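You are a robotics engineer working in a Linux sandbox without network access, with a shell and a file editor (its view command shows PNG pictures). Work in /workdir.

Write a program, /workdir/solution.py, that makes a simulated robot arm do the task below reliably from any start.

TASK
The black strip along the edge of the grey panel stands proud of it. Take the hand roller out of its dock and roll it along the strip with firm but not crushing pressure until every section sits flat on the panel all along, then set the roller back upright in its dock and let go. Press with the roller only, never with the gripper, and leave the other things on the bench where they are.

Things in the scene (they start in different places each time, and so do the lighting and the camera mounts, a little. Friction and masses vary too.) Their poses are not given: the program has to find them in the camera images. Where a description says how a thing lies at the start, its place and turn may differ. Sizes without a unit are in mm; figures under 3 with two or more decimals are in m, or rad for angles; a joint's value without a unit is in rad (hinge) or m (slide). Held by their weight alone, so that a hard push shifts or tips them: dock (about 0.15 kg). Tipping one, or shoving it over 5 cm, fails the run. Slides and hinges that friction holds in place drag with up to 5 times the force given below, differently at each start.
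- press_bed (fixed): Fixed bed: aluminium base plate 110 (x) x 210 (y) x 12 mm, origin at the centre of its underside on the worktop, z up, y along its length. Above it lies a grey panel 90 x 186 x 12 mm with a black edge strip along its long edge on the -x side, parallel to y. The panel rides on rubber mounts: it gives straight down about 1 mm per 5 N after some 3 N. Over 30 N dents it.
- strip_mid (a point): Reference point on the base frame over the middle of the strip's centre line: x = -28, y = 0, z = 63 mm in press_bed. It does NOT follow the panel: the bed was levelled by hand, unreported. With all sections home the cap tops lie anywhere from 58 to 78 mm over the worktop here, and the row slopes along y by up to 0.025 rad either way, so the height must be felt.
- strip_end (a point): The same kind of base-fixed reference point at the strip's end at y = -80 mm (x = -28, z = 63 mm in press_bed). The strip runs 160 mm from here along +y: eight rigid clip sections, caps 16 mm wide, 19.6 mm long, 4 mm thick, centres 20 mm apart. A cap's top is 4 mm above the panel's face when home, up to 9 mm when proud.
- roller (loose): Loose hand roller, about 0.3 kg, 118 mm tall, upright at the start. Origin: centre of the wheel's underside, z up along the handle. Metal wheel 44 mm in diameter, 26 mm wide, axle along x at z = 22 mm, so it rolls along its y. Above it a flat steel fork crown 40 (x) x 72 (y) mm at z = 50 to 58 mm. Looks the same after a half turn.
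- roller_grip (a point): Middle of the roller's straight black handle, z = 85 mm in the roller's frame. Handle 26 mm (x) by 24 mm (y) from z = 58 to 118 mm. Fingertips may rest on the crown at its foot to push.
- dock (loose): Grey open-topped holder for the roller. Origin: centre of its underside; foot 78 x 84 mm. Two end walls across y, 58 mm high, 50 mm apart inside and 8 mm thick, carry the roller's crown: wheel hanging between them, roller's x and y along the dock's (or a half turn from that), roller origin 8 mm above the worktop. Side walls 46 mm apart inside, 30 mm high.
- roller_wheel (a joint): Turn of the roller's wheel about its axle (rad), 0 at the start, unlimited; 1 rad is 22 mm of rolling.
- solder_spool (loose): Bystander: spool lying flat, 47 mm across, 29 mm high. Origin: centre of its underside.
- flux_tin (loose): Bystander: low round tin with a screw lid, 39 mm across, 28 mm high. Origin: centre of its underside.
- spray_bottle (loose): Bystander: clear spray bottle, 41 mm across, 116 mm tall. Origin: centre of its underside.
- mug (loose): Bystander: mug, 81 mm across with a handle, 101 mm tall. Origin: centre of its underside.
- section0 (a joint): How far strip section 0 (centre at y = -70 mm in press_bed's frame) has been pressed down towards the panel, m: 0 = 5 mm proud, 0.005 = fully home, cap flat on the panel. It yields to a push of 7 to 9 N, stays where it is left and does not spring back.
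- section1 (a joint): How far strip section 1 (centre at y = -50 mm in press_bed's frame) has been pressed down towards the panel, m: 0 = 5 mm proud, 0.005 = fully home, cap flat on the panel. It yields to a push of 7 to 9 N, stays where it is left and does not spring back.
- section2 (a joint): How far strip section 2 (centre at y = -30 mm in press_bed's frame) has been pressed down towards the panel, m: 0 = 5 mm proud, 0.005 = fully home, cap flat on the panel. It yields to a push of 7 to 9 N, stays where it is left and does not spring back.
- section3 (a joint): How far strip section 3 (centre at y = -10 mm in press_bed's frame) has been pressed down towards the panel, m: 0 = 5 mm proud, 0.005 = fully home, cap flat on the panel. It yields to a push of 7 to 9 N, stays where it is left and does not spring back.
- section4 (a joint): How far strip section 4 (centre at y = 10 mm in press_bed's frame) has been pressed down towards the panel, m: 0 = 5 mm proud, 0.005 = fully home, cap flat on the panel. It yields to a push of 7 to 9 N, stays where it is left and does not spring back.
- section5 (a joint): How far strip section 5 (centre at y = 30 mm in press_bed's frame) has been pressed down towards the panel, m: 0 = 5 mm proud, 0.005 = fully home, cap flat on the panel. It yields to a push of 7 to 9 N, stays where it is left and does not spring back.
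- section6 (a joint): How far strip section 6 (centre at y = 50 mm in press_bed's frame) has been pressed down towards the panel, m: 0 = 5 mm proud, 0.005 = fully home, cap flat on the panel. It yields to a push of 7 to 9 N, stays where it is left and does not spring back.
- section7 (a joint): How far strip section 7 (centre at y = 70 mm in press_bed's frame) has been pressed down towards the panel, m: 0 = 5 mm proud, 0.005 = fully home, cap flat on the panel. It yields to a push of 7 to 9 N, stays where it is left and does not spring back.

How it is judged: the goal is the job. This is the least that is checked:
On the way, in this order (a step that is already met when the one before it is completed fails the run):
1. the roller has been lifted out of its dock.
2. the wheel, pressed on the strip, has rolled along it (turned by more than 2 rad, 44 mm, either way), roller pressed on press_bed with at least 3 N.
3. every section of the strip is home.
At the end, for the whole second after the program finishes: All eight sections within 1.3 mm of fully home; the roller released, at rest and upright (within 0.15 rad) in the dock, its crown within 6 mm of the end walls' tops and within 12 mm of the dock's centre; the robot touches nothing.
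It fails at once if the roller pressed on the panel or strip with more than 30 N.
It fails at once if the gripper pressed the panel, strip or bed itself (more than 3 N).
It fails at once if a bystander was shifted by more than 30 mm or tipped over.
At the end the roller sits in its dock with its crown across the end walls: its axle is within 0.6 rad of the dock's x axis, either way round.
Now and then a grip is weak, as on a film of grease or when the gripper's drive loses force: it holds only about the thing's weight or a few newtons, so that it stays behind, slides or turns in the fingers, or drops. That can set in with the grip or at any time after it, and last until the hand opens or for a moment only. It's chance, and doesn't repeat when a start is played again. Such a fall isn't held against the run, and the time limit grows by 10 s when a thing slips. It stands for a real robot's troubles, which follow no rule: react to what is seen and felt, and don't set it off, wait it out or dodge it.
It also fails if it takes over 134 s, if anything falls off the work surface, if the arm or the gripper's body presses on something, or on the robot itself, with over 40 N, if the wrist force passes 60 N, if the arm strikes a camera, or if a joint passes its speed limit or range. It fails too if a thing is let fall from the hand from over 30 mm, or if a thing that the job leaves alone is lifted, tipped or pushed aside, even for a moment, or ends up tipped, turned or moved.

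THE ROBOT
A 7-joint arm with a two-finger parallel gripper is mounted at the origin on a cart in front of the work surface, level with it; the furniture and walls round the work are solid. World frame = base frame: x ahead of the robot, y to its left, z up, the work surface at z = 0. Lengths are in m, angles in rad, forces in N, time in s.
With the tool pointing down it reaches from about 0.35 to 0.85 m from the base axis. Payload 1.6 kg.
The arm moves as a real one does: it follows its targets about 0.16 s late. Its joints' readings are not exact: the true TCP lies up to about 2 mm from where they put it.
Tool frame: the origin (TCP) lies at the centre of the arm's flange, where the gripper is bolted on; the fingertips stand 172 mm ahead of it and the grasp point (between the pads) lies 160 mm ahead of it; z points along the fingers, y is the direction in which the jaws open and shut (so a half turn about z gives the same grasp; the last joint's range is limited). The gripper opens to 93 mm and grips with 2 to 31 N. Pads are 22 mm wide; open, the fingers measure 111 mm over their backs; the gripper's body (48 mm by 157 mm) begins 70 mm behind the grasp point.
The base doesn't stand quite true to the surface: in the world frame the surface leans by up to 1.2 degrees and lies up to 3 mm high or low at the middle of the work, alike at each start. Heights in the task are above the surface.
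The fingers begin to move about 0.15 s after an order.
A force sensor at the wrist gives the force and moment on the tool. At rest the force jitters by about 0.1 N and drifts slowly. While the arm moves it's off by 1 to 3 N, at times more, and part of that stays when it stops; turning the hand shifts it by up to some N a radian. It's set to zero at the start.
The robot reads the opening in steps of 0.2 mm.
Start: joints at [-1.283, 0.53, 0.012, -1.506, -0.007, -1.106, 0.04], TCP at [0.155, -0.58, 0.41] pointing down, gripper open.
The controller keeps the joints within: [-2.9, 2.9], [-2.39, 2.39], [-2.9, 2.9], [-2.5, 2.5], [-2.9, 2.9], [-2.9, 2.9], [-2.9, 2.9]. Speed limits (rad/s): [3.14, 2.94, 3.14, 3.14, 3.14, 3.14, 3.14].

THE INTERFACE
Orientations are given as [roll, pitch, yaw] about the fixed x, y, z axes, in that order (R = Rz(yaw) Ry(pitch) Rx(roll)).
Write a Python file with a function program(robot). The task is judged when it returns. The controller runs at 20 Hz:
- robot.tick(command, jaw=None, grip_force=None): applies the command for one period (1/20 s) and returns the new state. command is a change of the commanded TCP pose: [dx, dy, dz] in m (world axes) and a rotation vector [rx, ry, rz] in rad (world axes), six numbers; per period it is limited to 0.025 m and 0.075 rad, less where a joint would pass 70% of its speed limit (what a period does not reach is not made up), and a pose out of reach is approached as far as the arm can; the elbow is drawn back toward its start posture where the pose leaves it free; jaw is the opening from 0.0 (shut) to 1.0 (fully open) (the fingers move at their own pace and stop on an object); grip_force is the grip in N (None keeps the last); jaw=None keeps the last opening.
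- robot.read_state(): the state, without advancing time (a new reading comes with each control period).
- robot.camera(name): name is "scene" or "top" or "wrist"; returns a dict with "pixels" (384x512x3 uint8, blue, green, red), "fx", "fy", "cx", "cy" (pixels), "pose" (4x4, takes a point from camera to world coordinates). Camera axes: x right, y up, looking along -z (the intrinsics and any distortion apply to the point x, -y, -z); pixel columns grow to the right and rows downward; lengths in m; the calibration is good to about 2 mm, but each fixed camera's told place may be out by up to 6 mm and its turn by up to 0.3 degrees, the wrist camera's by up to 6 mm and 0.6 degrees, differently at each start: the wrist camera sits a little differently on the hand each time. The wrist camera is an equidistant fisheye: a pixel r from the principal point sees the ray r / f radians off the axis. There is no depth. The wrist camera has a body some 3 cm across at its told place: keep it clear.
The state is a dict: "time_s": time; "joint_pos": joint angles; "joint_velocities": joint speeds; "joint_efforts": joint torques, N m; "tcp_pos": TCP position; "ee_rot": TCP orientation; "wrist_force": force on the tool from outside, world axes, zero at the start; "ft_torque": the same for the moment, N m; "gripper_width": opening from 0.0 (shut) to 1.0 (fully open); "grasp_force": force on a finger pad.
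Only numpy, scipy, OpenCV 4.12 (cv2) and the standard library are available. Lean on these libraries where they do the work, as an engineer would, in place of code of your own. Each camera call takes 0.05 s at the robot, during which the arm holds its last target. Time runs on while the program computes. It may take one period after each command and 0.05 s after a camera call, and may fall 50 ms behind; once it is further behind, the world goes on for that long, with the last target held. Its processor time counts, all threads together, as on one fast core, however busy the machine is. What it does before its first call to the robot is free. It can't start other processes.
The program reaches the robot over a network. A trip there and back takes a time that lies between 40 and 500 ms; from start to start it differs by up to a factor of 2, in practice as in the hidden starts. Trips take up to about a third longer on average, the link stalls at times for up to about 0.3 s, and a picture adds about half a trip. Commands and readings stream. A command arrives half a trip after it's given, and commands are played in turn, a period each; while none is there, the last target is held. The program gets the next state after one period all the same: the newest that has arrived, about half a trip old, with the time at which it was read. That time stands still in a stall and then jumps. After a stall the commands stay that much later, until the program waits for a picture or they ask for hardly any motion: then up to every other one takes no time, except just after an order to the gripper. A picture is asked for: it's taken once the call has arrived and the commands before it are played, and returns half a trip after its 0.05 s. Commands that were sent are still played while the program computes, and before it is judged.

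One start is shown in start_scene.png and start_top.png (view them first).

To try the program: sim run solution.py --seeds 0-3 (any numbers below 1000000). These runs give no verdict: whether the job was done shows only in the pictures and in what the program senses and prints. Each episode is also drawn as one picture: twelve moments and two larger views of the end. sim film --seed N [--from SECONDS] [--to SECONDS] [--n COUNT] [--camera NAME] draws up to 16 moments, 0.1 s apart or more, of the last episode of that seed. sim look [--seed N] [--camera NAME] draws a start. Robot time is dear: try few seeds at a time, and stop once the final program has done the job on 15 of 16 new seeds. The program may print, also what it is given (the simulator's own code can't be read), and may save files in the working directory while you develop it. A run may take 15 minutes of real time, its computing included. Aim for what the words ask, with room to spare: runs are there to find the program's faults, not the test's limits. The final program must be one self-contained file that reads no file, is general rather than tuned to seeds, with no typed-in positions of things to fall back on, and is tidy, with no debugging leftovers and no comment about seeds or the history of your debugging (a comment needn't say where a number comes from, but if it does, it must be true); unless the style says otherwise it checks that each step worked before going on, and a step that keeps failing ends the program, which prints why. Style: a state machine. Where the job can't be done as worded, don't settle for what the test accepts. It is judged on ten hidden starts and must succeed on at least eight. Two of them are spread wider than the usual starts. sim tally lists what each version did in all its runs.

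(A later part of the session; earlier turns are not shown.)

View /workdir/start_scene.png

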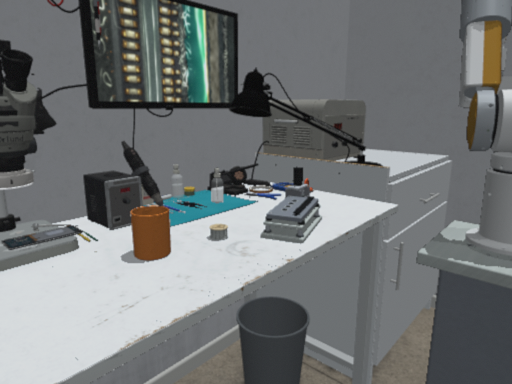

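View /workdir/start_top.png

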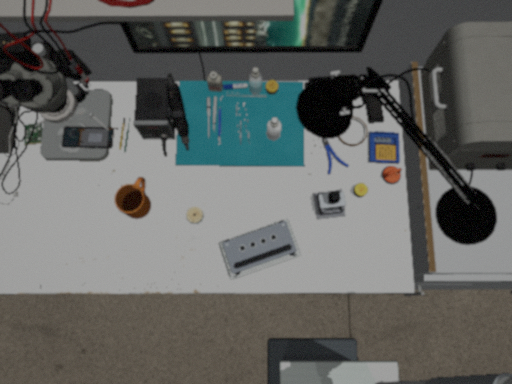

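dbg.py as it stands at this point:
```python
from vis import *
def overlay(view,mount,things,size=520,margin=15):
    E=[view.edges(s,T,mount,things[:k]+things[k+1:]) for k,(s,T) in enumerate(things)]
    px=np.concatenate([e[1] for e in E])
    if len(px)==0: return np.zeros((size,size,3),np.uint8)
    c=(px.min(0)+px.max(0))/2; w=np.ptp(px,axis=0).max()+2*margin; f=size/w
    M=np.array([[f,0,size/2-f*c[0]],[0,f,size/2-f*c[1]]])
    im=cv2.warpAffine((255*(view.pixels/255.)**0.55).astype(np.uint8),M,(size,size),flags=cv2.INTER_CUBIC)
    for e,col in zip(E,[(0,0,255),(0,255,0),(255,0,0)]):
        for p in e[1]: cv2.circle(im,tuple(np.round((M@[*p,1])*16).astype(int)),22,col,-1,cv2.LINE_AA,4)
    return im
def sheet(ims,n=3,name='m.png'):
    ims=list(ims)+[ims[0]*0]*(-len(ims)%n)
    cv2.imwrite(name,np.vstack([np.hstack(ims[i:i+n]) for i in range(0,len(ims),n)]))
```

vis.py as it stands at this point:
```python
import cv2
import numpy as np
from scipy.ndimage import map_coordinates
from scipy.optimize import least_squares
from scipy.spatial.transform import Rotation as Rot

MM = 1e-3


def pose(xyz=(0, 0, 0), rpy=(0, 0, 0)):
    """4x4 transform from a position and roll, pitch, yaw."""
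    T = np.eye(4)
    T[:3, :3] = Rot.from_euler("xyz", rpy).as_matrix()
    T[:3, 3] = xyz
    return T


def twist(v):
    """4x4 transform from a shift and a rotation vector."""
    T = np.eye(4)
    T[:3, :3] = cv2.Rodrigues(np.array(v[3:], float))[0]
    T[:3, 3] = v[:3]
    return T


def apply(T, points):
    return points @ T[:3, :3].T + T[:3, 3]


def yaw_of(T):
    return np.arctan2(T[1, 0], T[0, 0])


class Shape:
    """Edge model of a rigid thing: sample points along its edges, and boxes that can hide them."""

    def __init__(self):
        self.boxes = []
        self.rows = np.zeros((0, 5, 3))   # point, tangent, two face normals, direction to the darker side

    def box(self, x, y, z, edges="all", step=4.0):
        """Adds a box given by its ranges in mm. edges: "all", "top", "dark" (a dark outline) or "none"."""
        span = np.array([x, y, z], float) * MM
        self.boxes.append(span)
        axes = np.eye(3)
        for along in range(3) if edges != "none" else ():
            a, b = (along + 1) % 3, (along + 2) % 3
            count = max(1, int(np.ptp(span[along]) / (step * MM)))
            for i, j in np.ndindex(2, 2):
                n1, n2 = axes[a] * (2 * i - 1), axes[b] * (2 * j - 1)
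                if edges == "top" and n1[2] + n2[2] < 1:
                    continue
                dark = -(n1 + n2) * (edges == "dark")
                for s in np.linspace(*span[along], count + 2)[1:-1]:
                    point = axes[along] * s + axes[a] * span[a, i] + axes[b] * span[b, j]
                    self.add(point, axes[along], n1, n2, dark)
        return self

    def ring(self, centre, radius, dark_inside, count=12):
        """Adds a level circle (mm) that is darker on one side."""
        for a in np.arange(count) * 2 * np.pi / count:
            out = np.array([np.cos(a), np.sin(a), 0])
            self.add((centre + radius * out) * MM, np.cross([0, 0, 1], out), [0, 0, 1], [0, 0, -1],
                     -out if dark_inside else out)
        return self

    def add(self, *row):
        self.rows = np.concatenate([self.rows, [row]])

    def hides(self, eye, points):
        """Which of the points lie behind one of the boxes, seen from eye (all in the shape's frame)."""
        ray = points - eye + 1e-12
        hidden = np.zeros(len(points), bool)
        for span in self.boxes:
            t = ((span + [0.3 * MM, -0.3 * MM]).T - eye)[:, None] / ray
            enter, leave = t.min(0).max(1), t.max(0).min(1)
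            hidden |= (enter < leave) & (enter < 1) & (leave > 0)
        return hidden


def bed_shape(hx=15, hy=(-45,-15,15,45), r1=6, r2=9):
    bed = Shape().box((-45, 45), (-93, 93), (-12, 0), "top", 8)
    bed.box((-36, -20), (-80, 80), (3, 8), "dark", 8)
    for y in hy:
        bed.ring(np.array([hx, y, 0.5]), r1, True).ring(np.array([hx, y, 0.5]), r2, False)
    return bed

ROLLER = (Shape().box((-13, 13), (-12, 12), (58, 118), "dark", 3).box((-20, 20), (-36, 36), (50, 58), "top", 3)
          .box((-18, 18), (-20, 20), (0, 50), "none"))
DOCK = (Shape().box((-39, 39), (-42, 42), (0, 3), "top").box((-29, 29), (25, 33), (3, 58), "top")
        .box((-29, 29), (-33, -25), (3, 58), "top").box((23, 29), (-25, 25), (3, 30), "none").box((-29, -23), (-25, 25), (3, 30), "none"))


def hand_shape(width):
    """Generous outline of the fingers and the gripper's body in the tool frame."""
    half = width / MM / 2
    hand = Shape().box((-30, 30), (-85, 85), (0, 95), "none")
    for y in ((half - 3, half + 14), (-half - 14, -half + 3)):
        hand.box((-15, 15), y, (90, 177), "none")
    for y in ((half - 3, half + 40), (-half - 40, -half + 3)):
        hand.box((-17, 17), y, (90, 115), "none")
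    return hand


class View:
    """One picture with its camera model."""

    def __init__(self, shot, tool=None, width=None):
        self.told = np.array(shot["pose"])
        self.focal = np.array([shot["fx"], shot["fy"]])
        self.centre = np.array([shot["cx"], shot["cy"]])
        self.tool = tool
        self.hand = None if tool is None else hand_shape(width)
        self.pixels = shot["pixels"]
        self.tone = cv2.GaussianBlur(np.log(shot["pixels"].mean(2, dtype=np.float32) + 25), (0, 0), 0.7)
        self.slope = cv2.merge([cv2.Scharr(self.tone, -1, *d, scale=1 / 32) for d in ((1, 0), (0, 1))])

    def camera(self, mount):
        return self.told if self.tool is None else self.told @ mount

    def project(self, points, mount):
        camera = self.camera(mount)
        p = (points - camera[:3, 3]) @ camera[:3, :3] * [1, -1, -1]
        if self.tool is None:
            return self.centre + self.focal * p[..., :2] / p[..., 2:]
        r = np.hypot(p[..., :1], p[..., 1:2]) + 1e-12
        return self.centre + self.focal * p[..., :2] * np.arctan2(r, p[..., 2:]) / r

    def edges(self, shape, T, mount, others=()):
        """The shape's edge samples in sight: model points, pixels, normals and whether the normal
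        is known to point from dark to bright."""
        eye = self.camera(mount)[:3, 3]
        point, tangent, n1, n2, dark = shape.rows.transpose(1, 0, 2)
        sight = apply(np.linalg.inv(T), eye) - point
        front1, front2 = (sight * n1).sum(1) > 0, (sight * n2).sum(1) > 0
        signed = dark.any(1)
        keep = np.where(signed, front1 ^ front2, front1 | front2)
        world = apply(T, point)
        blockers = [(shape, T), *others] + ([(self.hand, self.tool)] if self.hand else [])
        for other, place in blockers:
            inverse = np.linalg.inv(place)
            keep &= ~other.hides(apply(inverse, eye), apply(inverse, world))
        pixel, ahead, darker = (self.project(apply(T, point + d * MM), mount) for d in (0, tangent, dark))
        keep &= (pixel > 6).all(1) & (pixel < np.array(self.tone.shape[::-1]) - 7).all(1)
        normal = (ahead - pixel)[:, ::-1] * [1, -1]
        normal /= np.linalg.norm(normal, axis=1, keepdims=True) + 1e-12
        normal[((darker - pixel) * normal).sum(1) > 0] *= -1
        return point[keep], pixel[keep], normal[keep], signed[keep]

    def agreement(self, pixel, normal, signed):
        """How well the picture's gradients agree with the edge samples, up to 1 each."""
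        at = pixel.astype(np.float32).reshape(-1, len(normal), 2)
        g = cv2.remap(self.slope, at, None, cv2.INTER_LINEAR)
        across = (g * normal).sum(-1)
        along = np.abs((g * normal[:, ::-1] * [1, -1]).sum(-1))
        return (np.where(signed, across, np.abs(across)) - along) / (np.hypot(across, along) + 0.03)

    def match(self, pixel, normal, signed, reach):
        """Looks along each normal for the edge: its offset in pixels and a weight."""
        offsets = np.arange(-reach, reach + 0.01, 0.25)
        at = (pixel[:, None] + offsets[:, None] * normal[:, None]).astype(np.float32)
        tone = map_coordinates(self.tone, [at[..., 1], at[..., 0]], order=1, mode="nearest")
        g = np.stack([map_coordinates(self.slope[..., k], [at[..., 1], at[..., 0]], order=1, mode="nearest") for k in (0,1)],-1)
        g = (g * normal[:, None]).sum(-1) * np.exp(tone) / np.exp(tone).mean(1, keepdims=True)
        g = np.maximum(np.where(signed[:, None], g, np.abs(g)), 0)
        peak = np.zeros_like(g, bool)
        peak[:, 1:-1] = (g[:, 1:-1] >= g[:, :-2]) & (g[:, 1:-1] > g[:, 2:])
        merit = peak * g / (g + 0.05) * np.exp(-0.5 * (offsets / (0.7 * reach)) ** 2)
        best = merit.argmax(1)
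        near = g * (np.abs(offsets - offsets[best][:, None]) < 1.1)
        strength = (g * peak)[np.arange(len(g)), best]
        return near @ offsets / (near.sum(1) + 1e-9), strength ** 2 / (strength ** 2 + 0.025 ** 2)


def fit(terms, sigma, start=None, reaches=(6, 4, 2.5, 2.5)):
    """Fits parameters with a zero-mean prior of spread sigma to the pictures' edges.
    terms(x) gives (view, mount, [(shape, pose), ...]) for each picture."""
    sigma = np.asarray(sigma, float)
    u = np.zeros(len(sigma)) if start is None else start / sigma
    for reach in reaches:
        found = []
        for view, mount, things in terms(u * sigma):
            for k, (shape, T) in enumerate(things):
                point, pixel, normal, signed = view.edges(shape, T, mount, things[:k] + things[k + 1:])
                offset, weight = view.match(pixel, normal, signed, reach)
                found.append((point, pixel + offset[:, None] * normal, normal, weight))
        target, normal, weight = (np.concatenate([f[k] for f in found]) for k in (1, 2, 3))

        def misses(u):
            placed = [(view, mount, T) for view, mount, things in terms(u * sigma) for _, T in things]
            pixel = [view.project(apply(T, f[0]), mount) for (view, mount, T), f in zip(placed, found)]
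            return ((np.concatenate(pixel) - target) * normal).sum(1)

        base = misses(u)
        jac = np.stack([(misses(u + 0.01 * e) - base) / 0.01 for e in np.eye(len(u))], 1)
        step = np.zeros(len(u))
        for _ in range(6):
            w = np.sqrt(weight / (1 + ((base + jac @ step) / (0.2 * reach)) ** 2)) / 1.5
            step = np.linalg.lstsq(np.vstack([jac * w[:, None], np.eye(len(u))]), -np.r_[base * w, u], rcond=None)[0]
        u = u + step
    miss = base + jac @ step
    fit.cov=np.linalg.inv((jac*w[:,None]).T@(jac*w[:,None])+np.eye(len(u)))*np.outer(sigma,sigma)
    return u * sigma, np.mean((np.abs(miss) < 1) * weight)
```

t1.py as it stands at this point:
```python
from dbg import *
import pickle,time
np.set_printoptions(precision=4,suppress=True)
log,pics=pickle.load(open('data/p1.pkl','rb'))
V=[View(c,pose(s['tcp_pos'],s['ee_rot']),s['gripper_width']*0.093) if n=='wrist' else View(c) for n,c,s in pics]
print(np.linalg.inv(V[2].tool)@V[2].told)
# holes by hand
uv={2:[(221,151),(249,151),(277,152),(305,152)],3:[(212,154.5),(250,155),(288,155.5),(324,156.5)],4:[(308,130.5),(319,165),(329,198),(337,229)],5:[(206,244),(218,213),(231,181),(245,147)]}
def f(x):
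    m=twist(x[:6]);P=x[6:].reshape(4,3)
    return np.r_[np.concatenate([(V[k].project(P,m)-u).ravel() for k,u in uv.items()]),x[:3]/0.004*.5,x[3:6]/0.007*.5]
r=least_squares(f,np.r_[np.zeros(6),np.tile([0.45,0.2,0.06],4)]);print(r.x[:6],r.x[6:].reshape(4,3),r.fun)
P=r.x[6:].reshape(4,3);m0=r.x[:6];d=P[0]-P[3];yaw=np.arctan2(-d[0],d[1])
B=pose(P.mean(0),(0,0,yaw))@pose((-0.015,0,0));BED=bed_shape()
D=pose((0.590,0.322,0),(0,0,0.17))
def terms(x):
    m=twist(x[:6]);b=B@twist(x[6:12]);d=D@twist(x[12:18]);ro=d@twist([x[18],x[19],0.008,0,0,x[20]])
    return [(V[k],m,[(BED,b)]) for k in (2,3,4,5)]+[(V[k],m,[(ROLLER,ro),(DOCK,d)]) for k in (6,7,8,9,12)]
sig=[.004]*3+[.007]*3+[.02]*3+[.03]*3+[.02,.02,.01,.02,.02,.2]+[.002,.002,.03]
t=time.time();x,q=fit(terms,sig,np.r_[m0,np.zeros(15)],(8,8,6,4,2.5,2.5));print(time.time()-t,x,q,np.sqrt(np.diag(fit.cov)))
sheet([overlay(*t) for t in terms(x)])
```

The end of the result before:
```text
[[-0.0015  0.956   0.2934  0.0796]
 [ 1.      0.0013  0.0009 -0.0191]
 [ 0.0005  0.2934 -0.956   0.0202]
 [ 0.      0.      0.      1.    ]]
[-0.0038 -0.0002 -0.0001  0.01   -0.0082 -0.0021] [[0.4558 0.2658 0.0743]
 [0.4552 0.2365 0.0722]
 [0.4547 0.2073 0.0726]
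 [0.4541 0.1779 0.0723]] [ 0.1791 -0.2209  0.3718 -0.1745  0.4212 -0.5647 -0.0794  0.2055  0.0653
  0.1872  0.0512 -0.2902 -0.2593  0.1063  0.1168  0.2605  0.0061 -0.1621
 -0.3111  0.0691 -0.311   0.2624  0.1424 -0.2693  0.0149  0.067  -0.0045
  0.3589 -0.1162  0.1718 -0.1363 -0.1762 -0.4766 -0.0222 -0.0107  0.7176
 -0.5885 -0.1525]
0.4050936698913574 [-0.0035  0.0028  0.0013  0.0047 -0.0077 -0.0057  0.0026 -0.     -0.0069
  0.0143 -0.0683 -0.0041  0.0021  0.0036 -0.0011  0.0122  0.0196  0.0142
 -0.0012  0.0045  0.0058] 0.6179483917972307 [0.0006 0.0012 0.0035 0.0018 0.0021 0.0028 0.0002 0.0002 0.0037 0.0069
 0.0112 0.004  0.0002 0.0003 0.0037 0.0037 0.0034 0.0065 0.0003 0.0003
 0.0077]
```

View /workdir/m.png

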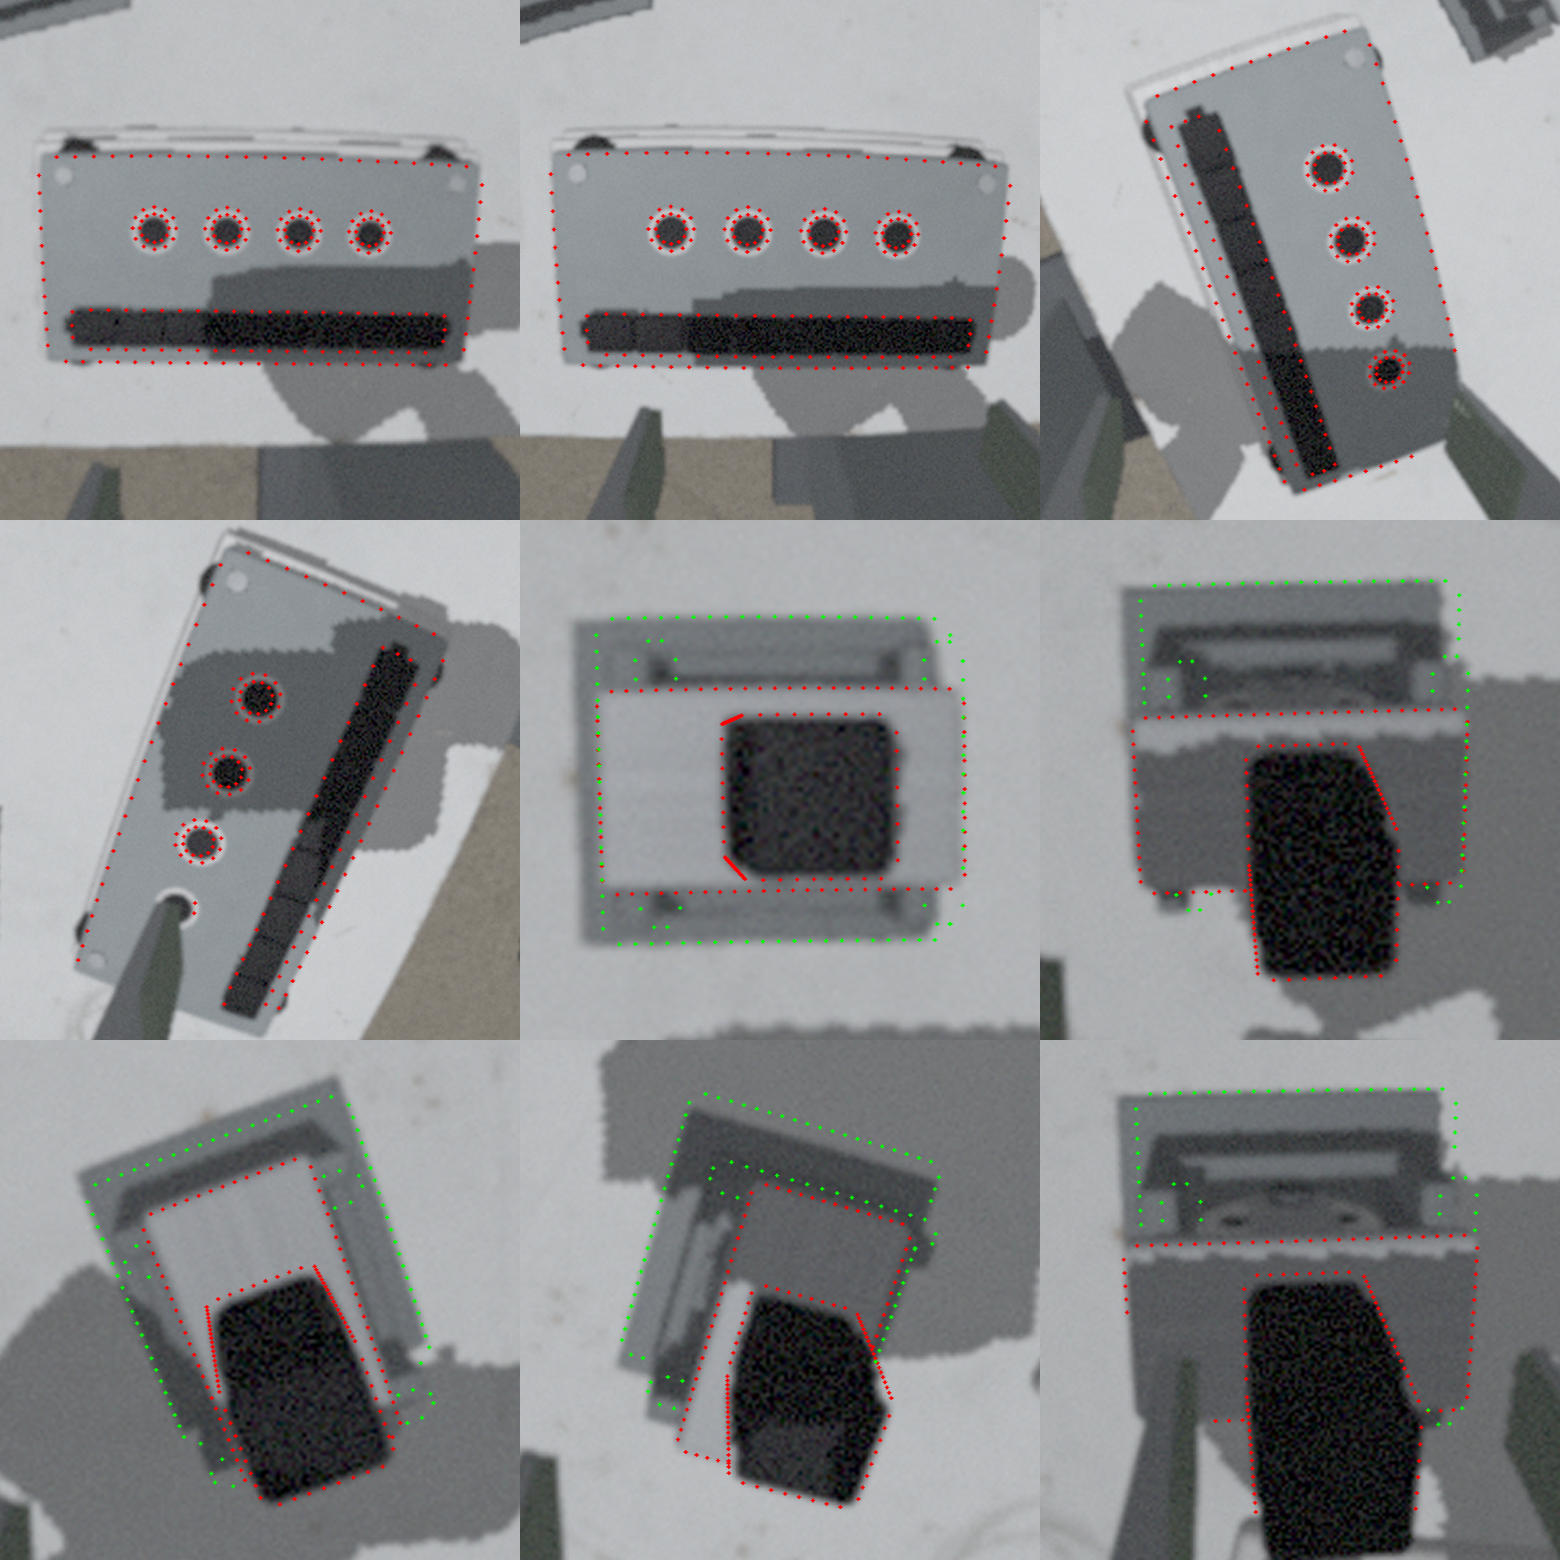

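```bash
cd /workdir; cat > t2.py <<'E'
exec(open('t1.py').read().split('def terms')[0])
PANEL=Shape().box((-45,45),(-93,93),(-12,0),'top',4)
RING=Shape().ring(np.zeros(3),6,True,16).ring(np.zeros(3),9,False,16);
STRIP=Shape().box((-8,8),(-80,80),(-4,0),'dark',4)
def terms(x):
    m=twist(x[:6]);b=B@twist(x[6:12]);d=D@twist(x[12:18]);ro=d@twist([0,0,0.008,0,0,0])
    th=[(PANEL,b)]+[(RING,b@pose(np.array([.015,y,0.002])+x[18+3*i:21+3*i])) for i,y in enumerate((-.045,-.015,.015,.045))]+[(STRIP,b@pose(np.array([-.028,0,.008])+x[30:33]))]
    return [(V[k],m,th) for k in (2,3,4,5)]+[(V[k],m,[(ROLLER,ro),(DOCK,d)]) for k in (6,7,8,9,12)]
sig=[.004]*3+[.007]*3+[.02]*3+[.02]*3+[.02,.02,.01,.02,.02,.2]+[.005]*15
x0=np.r_[m0,np.zeros(27)];x0[8]=-.004
x,q=fit(terms,sig,x0,(8,8,6,4,2.5,2.5,2,2));print(x[:6],x[6:12],x[12:18],x[18:].reshape(-1,3)*1e3,q,np.sqrt(np.diag(fit.cov)),sep='\n')
print(terms(x)[0][2][0][1])
ims=[]
for v,m,th in terms(x)[:4]:
    g=np.stack(np.meshgrid(np.arange(-104,104,.4),np.arange(-104,104,.4),indexing='ij'),-1)*-MM
    px=v.project(apply(th[0][1],np.dstack([g,g[...,:1]*0])),m).astype(np.float32)
    im=cv2.remap((255*(v.pixels/255.)**0.55).astype(np.uint8),px,None,cv2.INTER_CUBIC)
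    cv2.rectangle(im,(260-232,260-112),(260+232,260+112),(0,0,255));cv2.rectangle(im,(60,310),(460,350),(0,255,0))
    ims.append(im)
sheet(ims+[overlay(*t) for t in terms(x)[4:]])
E
python3 t2.py | tail -22
```

View /workdir/m.png

```text
 [0.4541 0.1779 0.0723]] [ 0.1791 -0.2209  0.3718 -0.1745  0.4212 -0.5647 -0.0794  0.2055  0.0653
  0.1872  0.0512 -0.2902 -0.2593  0.1063  0.1168  0.2605  0.0061 -0.1621
 -0.3111  0.0691 -0.311   0.2624  0.1424 -0.2693  0.0149  0.067  -0.0045
  0.3589 -0.1162  0.1718 -0.1363 -0.1762 -0.4766 -0.0222 -0.0107  0.7176
 -0.5885 -0.1525]
[-0.0037  0.0021  0.0008  0.0054 -0.0082 -0.005 ]
[ 0.0038 -0.0002 -0.006   0.0239  0.0089 -0.005 ]
[ 0.0018  0.0025  0.0001 -0.0017  0.0092  0.0179]
[[-2.9552  0.5801  2.1472]
 [-2.9055  0.3025  2.1824]
 [-2.9722  0.0698  1.9438]
 [-3.1588 -0.1812  1.9131]
 [ 0.0586 -0.3199  0.9262]]
0.6745711866762604
[0.0006 0.0012 0.0035 0.0018 0.0023 0.005  0.0002 0.0003 0.0037 0.0053
 0.0099 0.0054 0.0002 0.0005 0.0037 0.0069 0.0023 0.0071 0.0003 0.0004
 0.001  0.0003 0.0004 0.0009 0.0003 0.0003 0.0009 0.0003 0.0004 0.0014
 0.0002 0.0005 0.0008]
[[ 0.9997  0.0244  0.0084  0.4438]
 [-0.0242  0.9994 -0.0241  0.2219]
 [-0.009   0.0239  0.9997  0.0668]
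 [ 0.      0.      0.      1.    ]]
```

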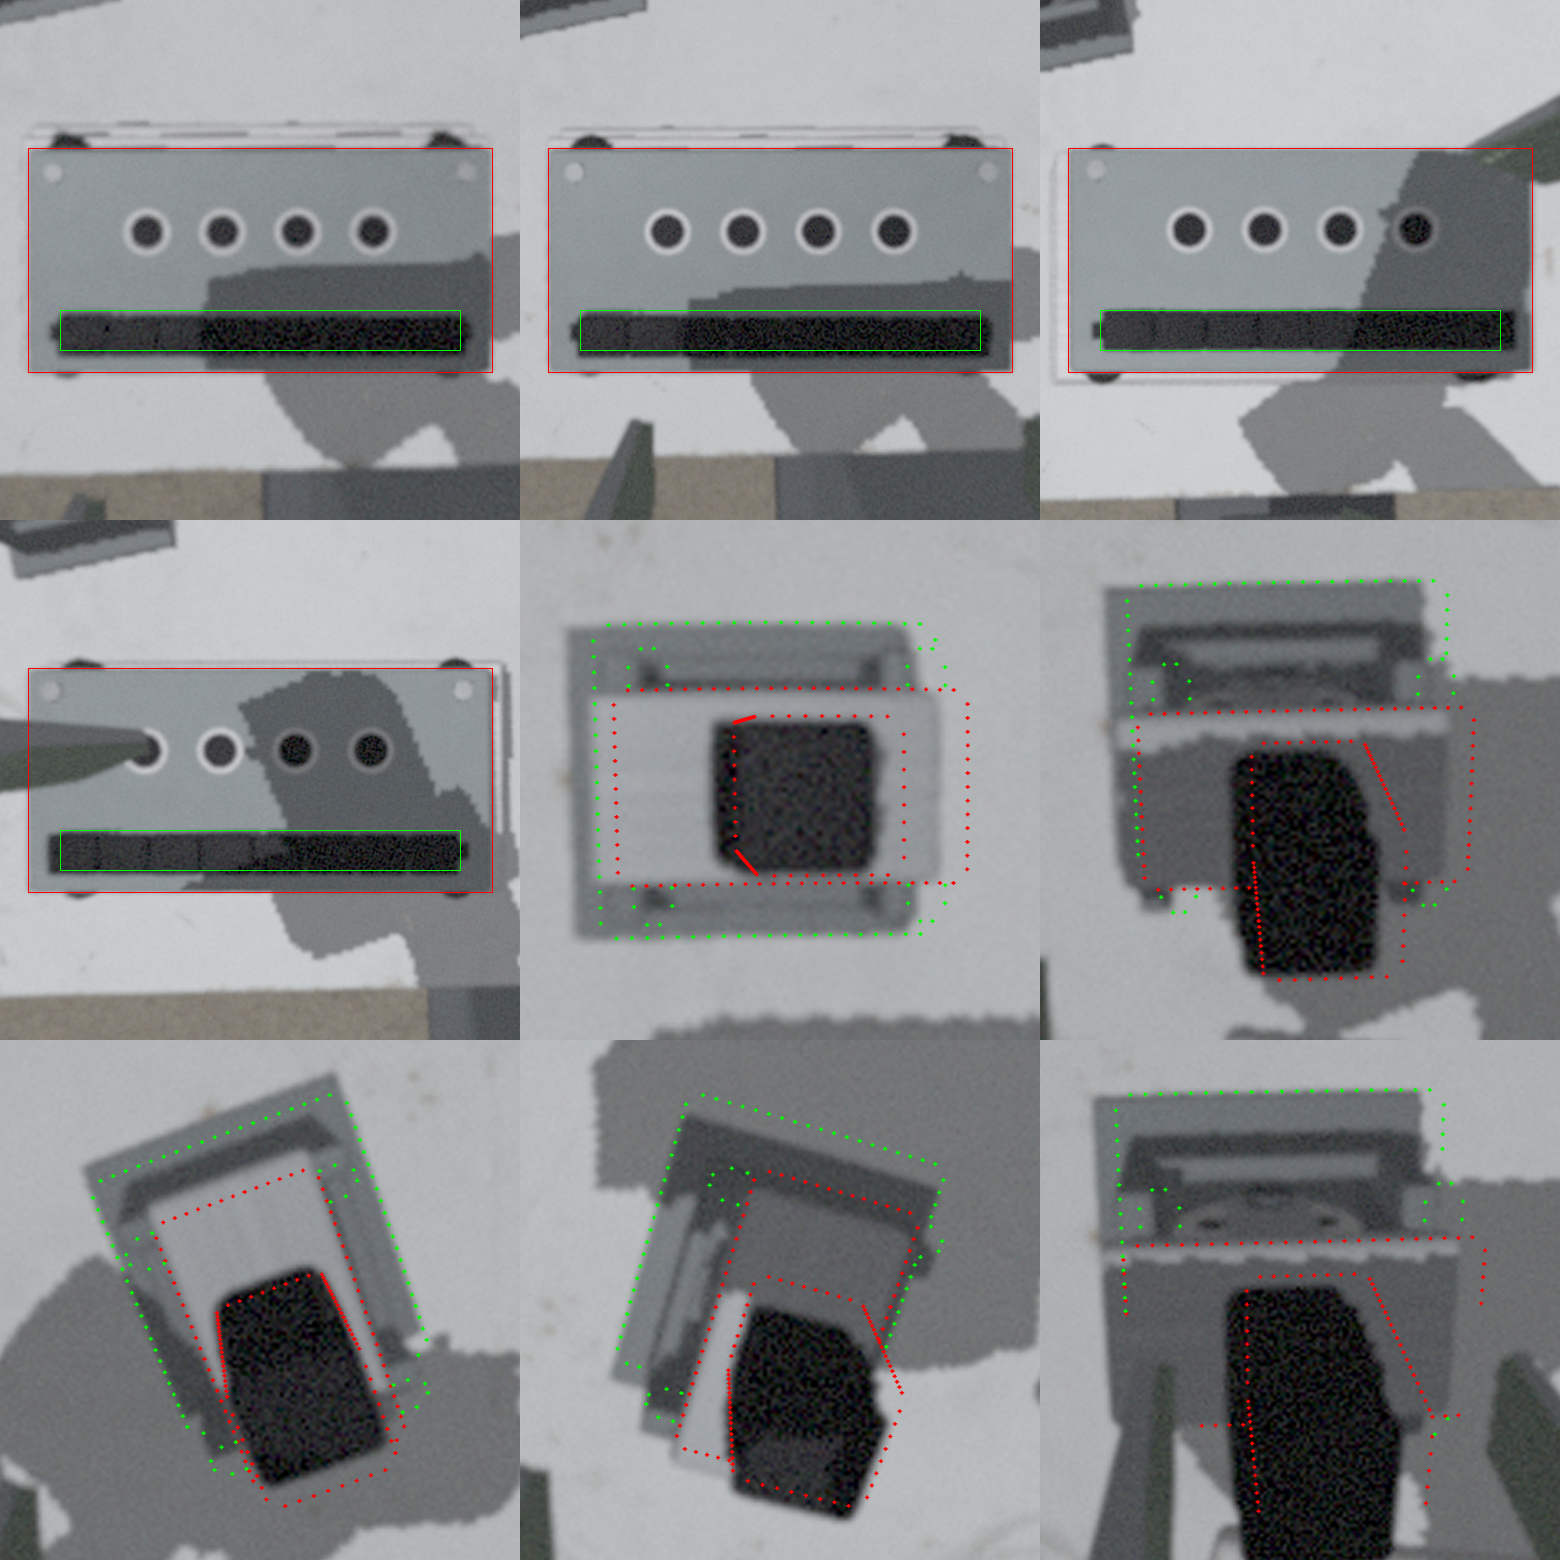

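```bash
cd /workdir; python3 - <<'E'
s=open('vis.py').read()
s=s.replace("def bed_shape(hx=15,","def bed_shape(hx=12,").replace("y, 0.5]","y, 1.5]").replace("(3, 8), \"dark\"","(3, 9), \"dark\"")
s+='''

BED = bed_shape()
SEAT = pose((0, 0, 8 * MM))
EYE = np.eye(4)

def search(view, mount, parts, guess, reach, step, yaws):
    """Tries shifts and turns of guess on a grid; returns the best edge score and its pose.
    parts are (shape, pose within the whole)."""
    span = np.arange(-reach, reach + step / 2, step)
    shifts = np.stack(np.meshgrid(span, span), -1).reshape(-1, 2)
    best = (-1.0, guess)
    for yaw in yaws:
        T = guess @ pose(rpy=(0, 0, yaw))
        things = [(shape, T @ local) for shape, local in parts]
        votes = []
        for k, (shape, place) in enumerate(things):
            point, pixel, normal, signed = view.edges(shape, place, mount, things[:k] + things[k + 1:])
            if len(point):
                rate = np.stack([view.project(apply(place, point) + d * MM, mount) - pixel for d in np.eye(3)[:2]]) / MM
                votes.append(view.agreement(pixel + np.tensordot(shifts, rate, 1), normal, signed))
        if votes:
            score = np.hstack(votes).sum(1) / (sum(v.shape[1] for v in votes) + 10)
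            if score.max() > best[0]:
                best = (score.max(), pose([*shifts[score.argmax()], 0]) @ T)
    return best


CELL = 2.5 * MM
def plan_view(view, height):
    """The picture's tone, resampled on a level grid over the arm's reach; also the grid's points."""
    x, y = np.meshgrid(np.arange(0.25, 0.80, CELL), np.arange(-0.35, 0.80, CELL), indexing="ij")
    grid = np.dstack([x, y, np.full_like(x, height)])
    return cv2.remap(view.tone, view.project(grid, EYE).astype(np.float32), None, cv2.INTER_LINEAR), grid


def spot_bed(view):
    tone, grid = plan_view(view, 0.066)
    x, y = np.meshgrid(np.arange(-17, 18) * CELL / MM, np.arange(-35, 36) * CELL / MM, indexing="ij")
    dark = (np.abs(x + 28) < 8) & (np.abs(y) < 80)
    for hole in (-45,-15,15,45):
        dark |= np.hypot(x - 12, y - hole) < 5
    template = cv2.GaussianBlur(1 - dark.astype(np.float32), (0, 0), 0.8)
    side = max(tone.shape) + 40
    best = (-1, None)
    for degrees in range(0, 360, 5):
        M = cv2.getRotationMatrix2D((tone.shape[1] / 2, tone.shape[0] / 2), degrees, 1)
        M[:, 2] += (side - np.array(tone.shape[::-1])) / 2
        turned = cv2.warpAffine(tone, M, (side, side), borderMode=cv2.BORDER_REFLECT)
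        inside = cv2.warpAffine(np.ones_like(tone), M, (side, side))[17:-17, 35:-35] > 0.99
        _, score, _, (col, row) = cv2.minMaxLoc(cv2.matchTemplate(turned, template, cv2.TM_CCOEFF_NORMED), inside.astype(np.uint8))
        if score > best[0]:
            col, row = cv2.invertAffineTransform(M) @ [col + 35, row + 17, 1]
            best = (score, pose(grid[0, 0] + [row * CELL, col * CELL, 0], (0, 0, -np.radians(degrees))))
    return best


def spot_dock(view, bed):
    tone, grid = plan_view(view, 0.11)
    blob = cv2.GaussianBlur(tone, (0, 0), 12) - cv2.GaussianBlur(tone, (0, 0), 4)
    local = np.abs(apply(np.linalg.inv(bed), grid))
    peak = (blob == cv2.dilate(blob, np.ones((17, 17)))) & ((local[..., 0] > 0.07) | (local[..., 1] > 0.11))
    places = grid[peak][np.argsort(-blob[peak])[:16]]
    found = [search(view, EYE, [(ROLLER, SEAT), (DOCK, EYE)], pose([x, y, 0]), 12 * MM, 2 * MM, np.radians(np.arange(-90, 90, 10)))
             for x, y, _ in places]
    spot_dock.rank=int(np.argmax([f[0] for f in found]))
    return sorted(found, key=lambda f: -f[0])
'''
open('vis.py','w').write(s)
E
cat > prep.py <<'E'
import cv2,numpy as np,pickle,glob
ref=pickle.load(open('data/p1.pkl','rb'))[1][0][1]
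sift=cv2.SIFT_create(contrastThreshold=0.015)
k0,d0=sift.detectAndCompute(ref['pixels'],None);out=[]
for s in range(len(glob.glob('looks/top_*'))):
    im=cv2.imread(f'looks/top_{s}.png');k,d=sift.detectAndCompute(im,None)
    m=[a for a,b in cv2.BFMatcher().knnMatch(d,d0,2) if a.distance<.75*b.distance]
    K=np.array([[ref['fx'],0,ref['cx']],[0,ref['fy'],ref['cy']],[0,0,1]])
    H,inl=cv2.findHomography(np.float32([k[a.queryIdx].pt for a in m]),np.float32([k0[a.trainIdx].pt for a in m]),cv2.RANSAC,2.5)
    from scipy.spatial.transform import Rotation as R
    r=lambda p:(lambda v:v/np.linalg.norm(v,axis=1,keepdims=True))(np.c_[(p[:,0]-ref['cx'])/ref['fx'],-(p[:,1]-ref['cy'])/ref['fy'],-np.ones(len(p))])
    i=inl.ravel()>0
    rot=R.align_vectors(r(np.float32([k0[a.trainIdx].pt for a in m])[i]),r(np.float32([k[a.queryIdx].pt for a in m])[i]))[0]
    c=dict(ref);c['pixels']=im;P=ref['pose'].copy();P[:3,:3]=P[:3,:3]@rot.as_matrix();c['pose']=P;out.append(c)
pickle.dump(out,open('data/tops.pkl','wb'))
E
python3 prep.py; cat > t3.py <<'E'
from dbg import *
import pickle,time
cv2.setNumThreads(1)
np.set_printoptions(precision=3,suppress=True)
ims=[]
for i,c in enumerate(pickle.load(open('data/tops.pkl','rb'))):
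    t=time.time();v=View(c);s,b=spot_bed(v);t1=time.time();f=spot_dock(v,b)
    print(i,'%.2f'%s,b[:2,3],'%.2f'%yaw_of(b),'|',np.array([g[0] for g in f[:3]]),spot_dock.rank,f[0][1][:2,3],'%.2f'%yaw_of(f[0][1]),'%.2f %.2f'%(t1-t,time.time()-t1))
    ims+=[overlay(v,EYE,[(BED,b)],200,5),overlay(v,EYE,[(ROLLER,f[0][1]@SEAT),(DOCK,f[0][1])],200,5)]
sheet(ims,10)
E
python3 t3.py
```

View /workdir/m.png

```text
0 0.94 [0.45 0.22] 0.00 | [0.501 0.187 0.179] 3 [0.595 0.329] 0.17 1.23 2.28
1 0.93 [0.55  0.257] 0.09 | [0.449 0.206 0.196] 0 [0.472 0.475] -0.17 0.84 2.47
2 0.95 [0.583 0.139] 0.17 | [0.516 0.208 0.184] 3 [0.57  0.379] -0.35 0.82 2.39
3 0.94 [0.5   0.138] -0.17 | [0.513 0.214 0.185] 3 [0.617 0.377] -0.35 0.84 2.10
4 0.97 [0.516 0.132] -0.26 | [0.497 0.206 0.19 ] 3 [0.53  0.379] -0.35 0.86 2.28
5 0.94 [0.57  0.127] -0.52 | [0.512 0.224 0.202] 4 [ 0.453 -0.029] -0.35 0.81 2.28
6 0.96 [0.562 0.243] 0.26 | [0.459 0.189 0.179] 6 [ 0.485 -0.022] -0.17 0.81 2.28
7 0.96 [0.518 0.214] -0.35 | [0.516 0.201 0.199] 4 [0.545 0.41 ] 0.17 0.78 2.35
8 0.96 [0.495 0.19 ] 0.09 | [0.495 0.199 0.198] 2 [ 0.512 -0.106] -0.17 0.85 2.30
9 0.96 [0.496 0.217] 0.44 | [0.447 0.207 0.184] 3 [ 0.459 -0.051] 0.35 0.86 2.79
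10 0.92 [0.55  0.171] -0.35 | [0.466 0.194 0.185] 7 [0.52  0.412] 0.17 0.99 2.56
11 0.94 [0.544 0.255] -0.35 | [0.513 0.239 0.198] 3 [0.483 0.015] -0.35 0.87 2.47
12 0.96 [0.526 0.243] 0.09 | [0.528 0.222 0.193] 3 [0.453 0.519] -0.35 0.93 2.41
13 0.92 [0.509 0.199] 0.17 | [0.479 0.193 0.178] 3 [0.455 0.457] -0.35 0.85 2.24
14 0.92 [0.589 0.128] 0.09 | [0.479 0.188 0.187] 1 [0.523 0.482] 0.17 0.79 2.06
15 0.95 [0.443 0.255] 0.00 | [0.425 0.185 0.184] 3 [ 0.416 -0.091] -0.17 0.67 1.91
16 0.95 [0.596 0.124] -0.17 | [0.481 0.185 0.181] 2 [0.522 0.484] 0.17 0.65 1.97
17 0.95 [0.527 0.142] 0.09 | [0.438 0.196 0.185] 1 [ 0.455 -0.084] 0.00 0.70 2.05
18 0.95 [0.509 0.146] -0.26 | [0.505 0.232 0.187] 1 [ 0.523 -0.042] 0.00 0.71 2.00
19 0.94 [0.568 0.193] 0.00 | [0.551 0.182 0.177] 1 [ 0.508 -0.081] 0.00 0.71 1.98
20 0.83 [0.44  0.274] 0.17 | [0.443 0.235 0.193] 9 [ 0.496 -0.089] 0.35 0.69 2.02
21 0.93 [0.453 0.208] 0.44 | [0.486 0.203 0.177] 0 [ 0.576 -0.053] -0.35 0.69 2.04
22 0.97 [0.567 0.161] 0.17 | [0.449 0.198 0.186] 4 [ 0.45  -0.029] 0.17 0.70 2.00
23 0.94 [0.554 0.132] -0.26 | [0.464 0.199 0.184] 3 [0.536 0.486] -0.17 0.72 2.03
24 0.93 [0.574 0.091] 0.17 | [0.48  0.196 0.182] 4 [0.537 0.355] -0.35 0.70 2.31
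25 0.89 [0.464 0.172] 0.44 | [0.405 0.217 0.184] 6 [0.491 0.484] 0.17 0.84 2.16
26 0.92 [0.575 0.148] 0.00 | [0.48  0.206 0.179] 2 [ 0.577 -0.099] -0.35 0.93 2.65
27 0.93 [0.477 0.049] -0.09 | [0.428 0.196 0.174] 0 [0.482 0.495] -0.17 0.88 2.56
28 0.96 [0.496 0.199] 0.26 | [0.524 0.189 0.188] 3 [0.457 0.512] 0.35 1.00 2.50
29 0.94 [0.599 0.088] -0.44 | [0.507 0.203 0.182] 1 [0.6   0.412] -0.17 0.90 2.39
30 0.94 [0.523 0.263] 0.26 | [0.499 0.214 0.19 ] 2 [0.48  0.028] -0.35 0.69 2.07
31 0.91 [0.515 0.156] -0.17 | [0.447 0.226 0.217] 4 [0.618 0.335] -0.35 0.72 2.06
32 0.95 [0.491 0.283] 0.26 | [0.487 0.191 0.189] 1 [ 0.47  -0.071] 0.17 0.70 1.92
33 0.96 [0.603 0.162] -0.35 | [0.513 0.206 0.182] 2 [0.56  0.462] 0.00 0.69 2.11
34 0.95 [0.475 0.16 ] 0.00 | [0.478 0.198 0.175] 3 [ 0.47 -0.07] 0.35 0.78 2.14
35 0.94 [0.453 0.233] 0.44 | [0.477 0.199 0.175] 2 [ 0.498 -0.042] 0.35 0.72 2.10
36 0.97 [0.503 0.155] 0.09 | [0.479 0.2   0.185] 2 [0.507 0.45 ] 0.35 0.81 2.15
37 0.94 [0.628 0.231] -0.09 | [0.539 0.206 0.192] 4 [0.453 0.282] -0.35 0.85 2.31
38 0.94 [0.508 0.165] 0.00 | [0.472 0.203 0.2  ] 1 [ 0.468 -0.054] 0.00 0.81 2.35
39 0.95 [0.613 0.223] 0.00 | [0.513 0.206 0.205] 6 [0.436 0.32 ] 0.35 0.82 2.27
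40 0.95 [0.45  0.253] 0.00 | [0.455 0.186 0.182] 4 [0.451 0.444] 0.00 0.71 2.04
41 0.90 [0.553 0.263] 0.61 | [0.463 0.214 0.187] 3 [ 0.448 -0.017] 0.00 0.73 2.17
42 0.91 [0.605 0.074] -0.17 | [0.449 0.182 0.176] 4 [0.587 0.385] 0.17 0.78 2.13
43 0.94 [0.573 0.215] 0.00 | [0.506 0.211 0.205] 3 [0.59  0.402] -0.17 0.73 2.11
44 0.94 [0.543 0.196] 0.26 | [0.493 0.206 0.206] 2 [0.467 0.529] -0.17 0.77 2.19
45 0.93 [0.514 0.225] 0.44 | [0.467 0.215 0.197] 1 [0.487 0.003] 0.00 0.79 2.18
46 0.92 [0.59  0.044] -0.35 | [0.482 0.215 0.193] 3 [0.515 0.417] 0.17 0.73 2.22
47 0.95 [0.603 0.188] 0.00 | [0.509 0.196 0.187] 1 [0.498 0.531] 0.00 0.73 2.12
```

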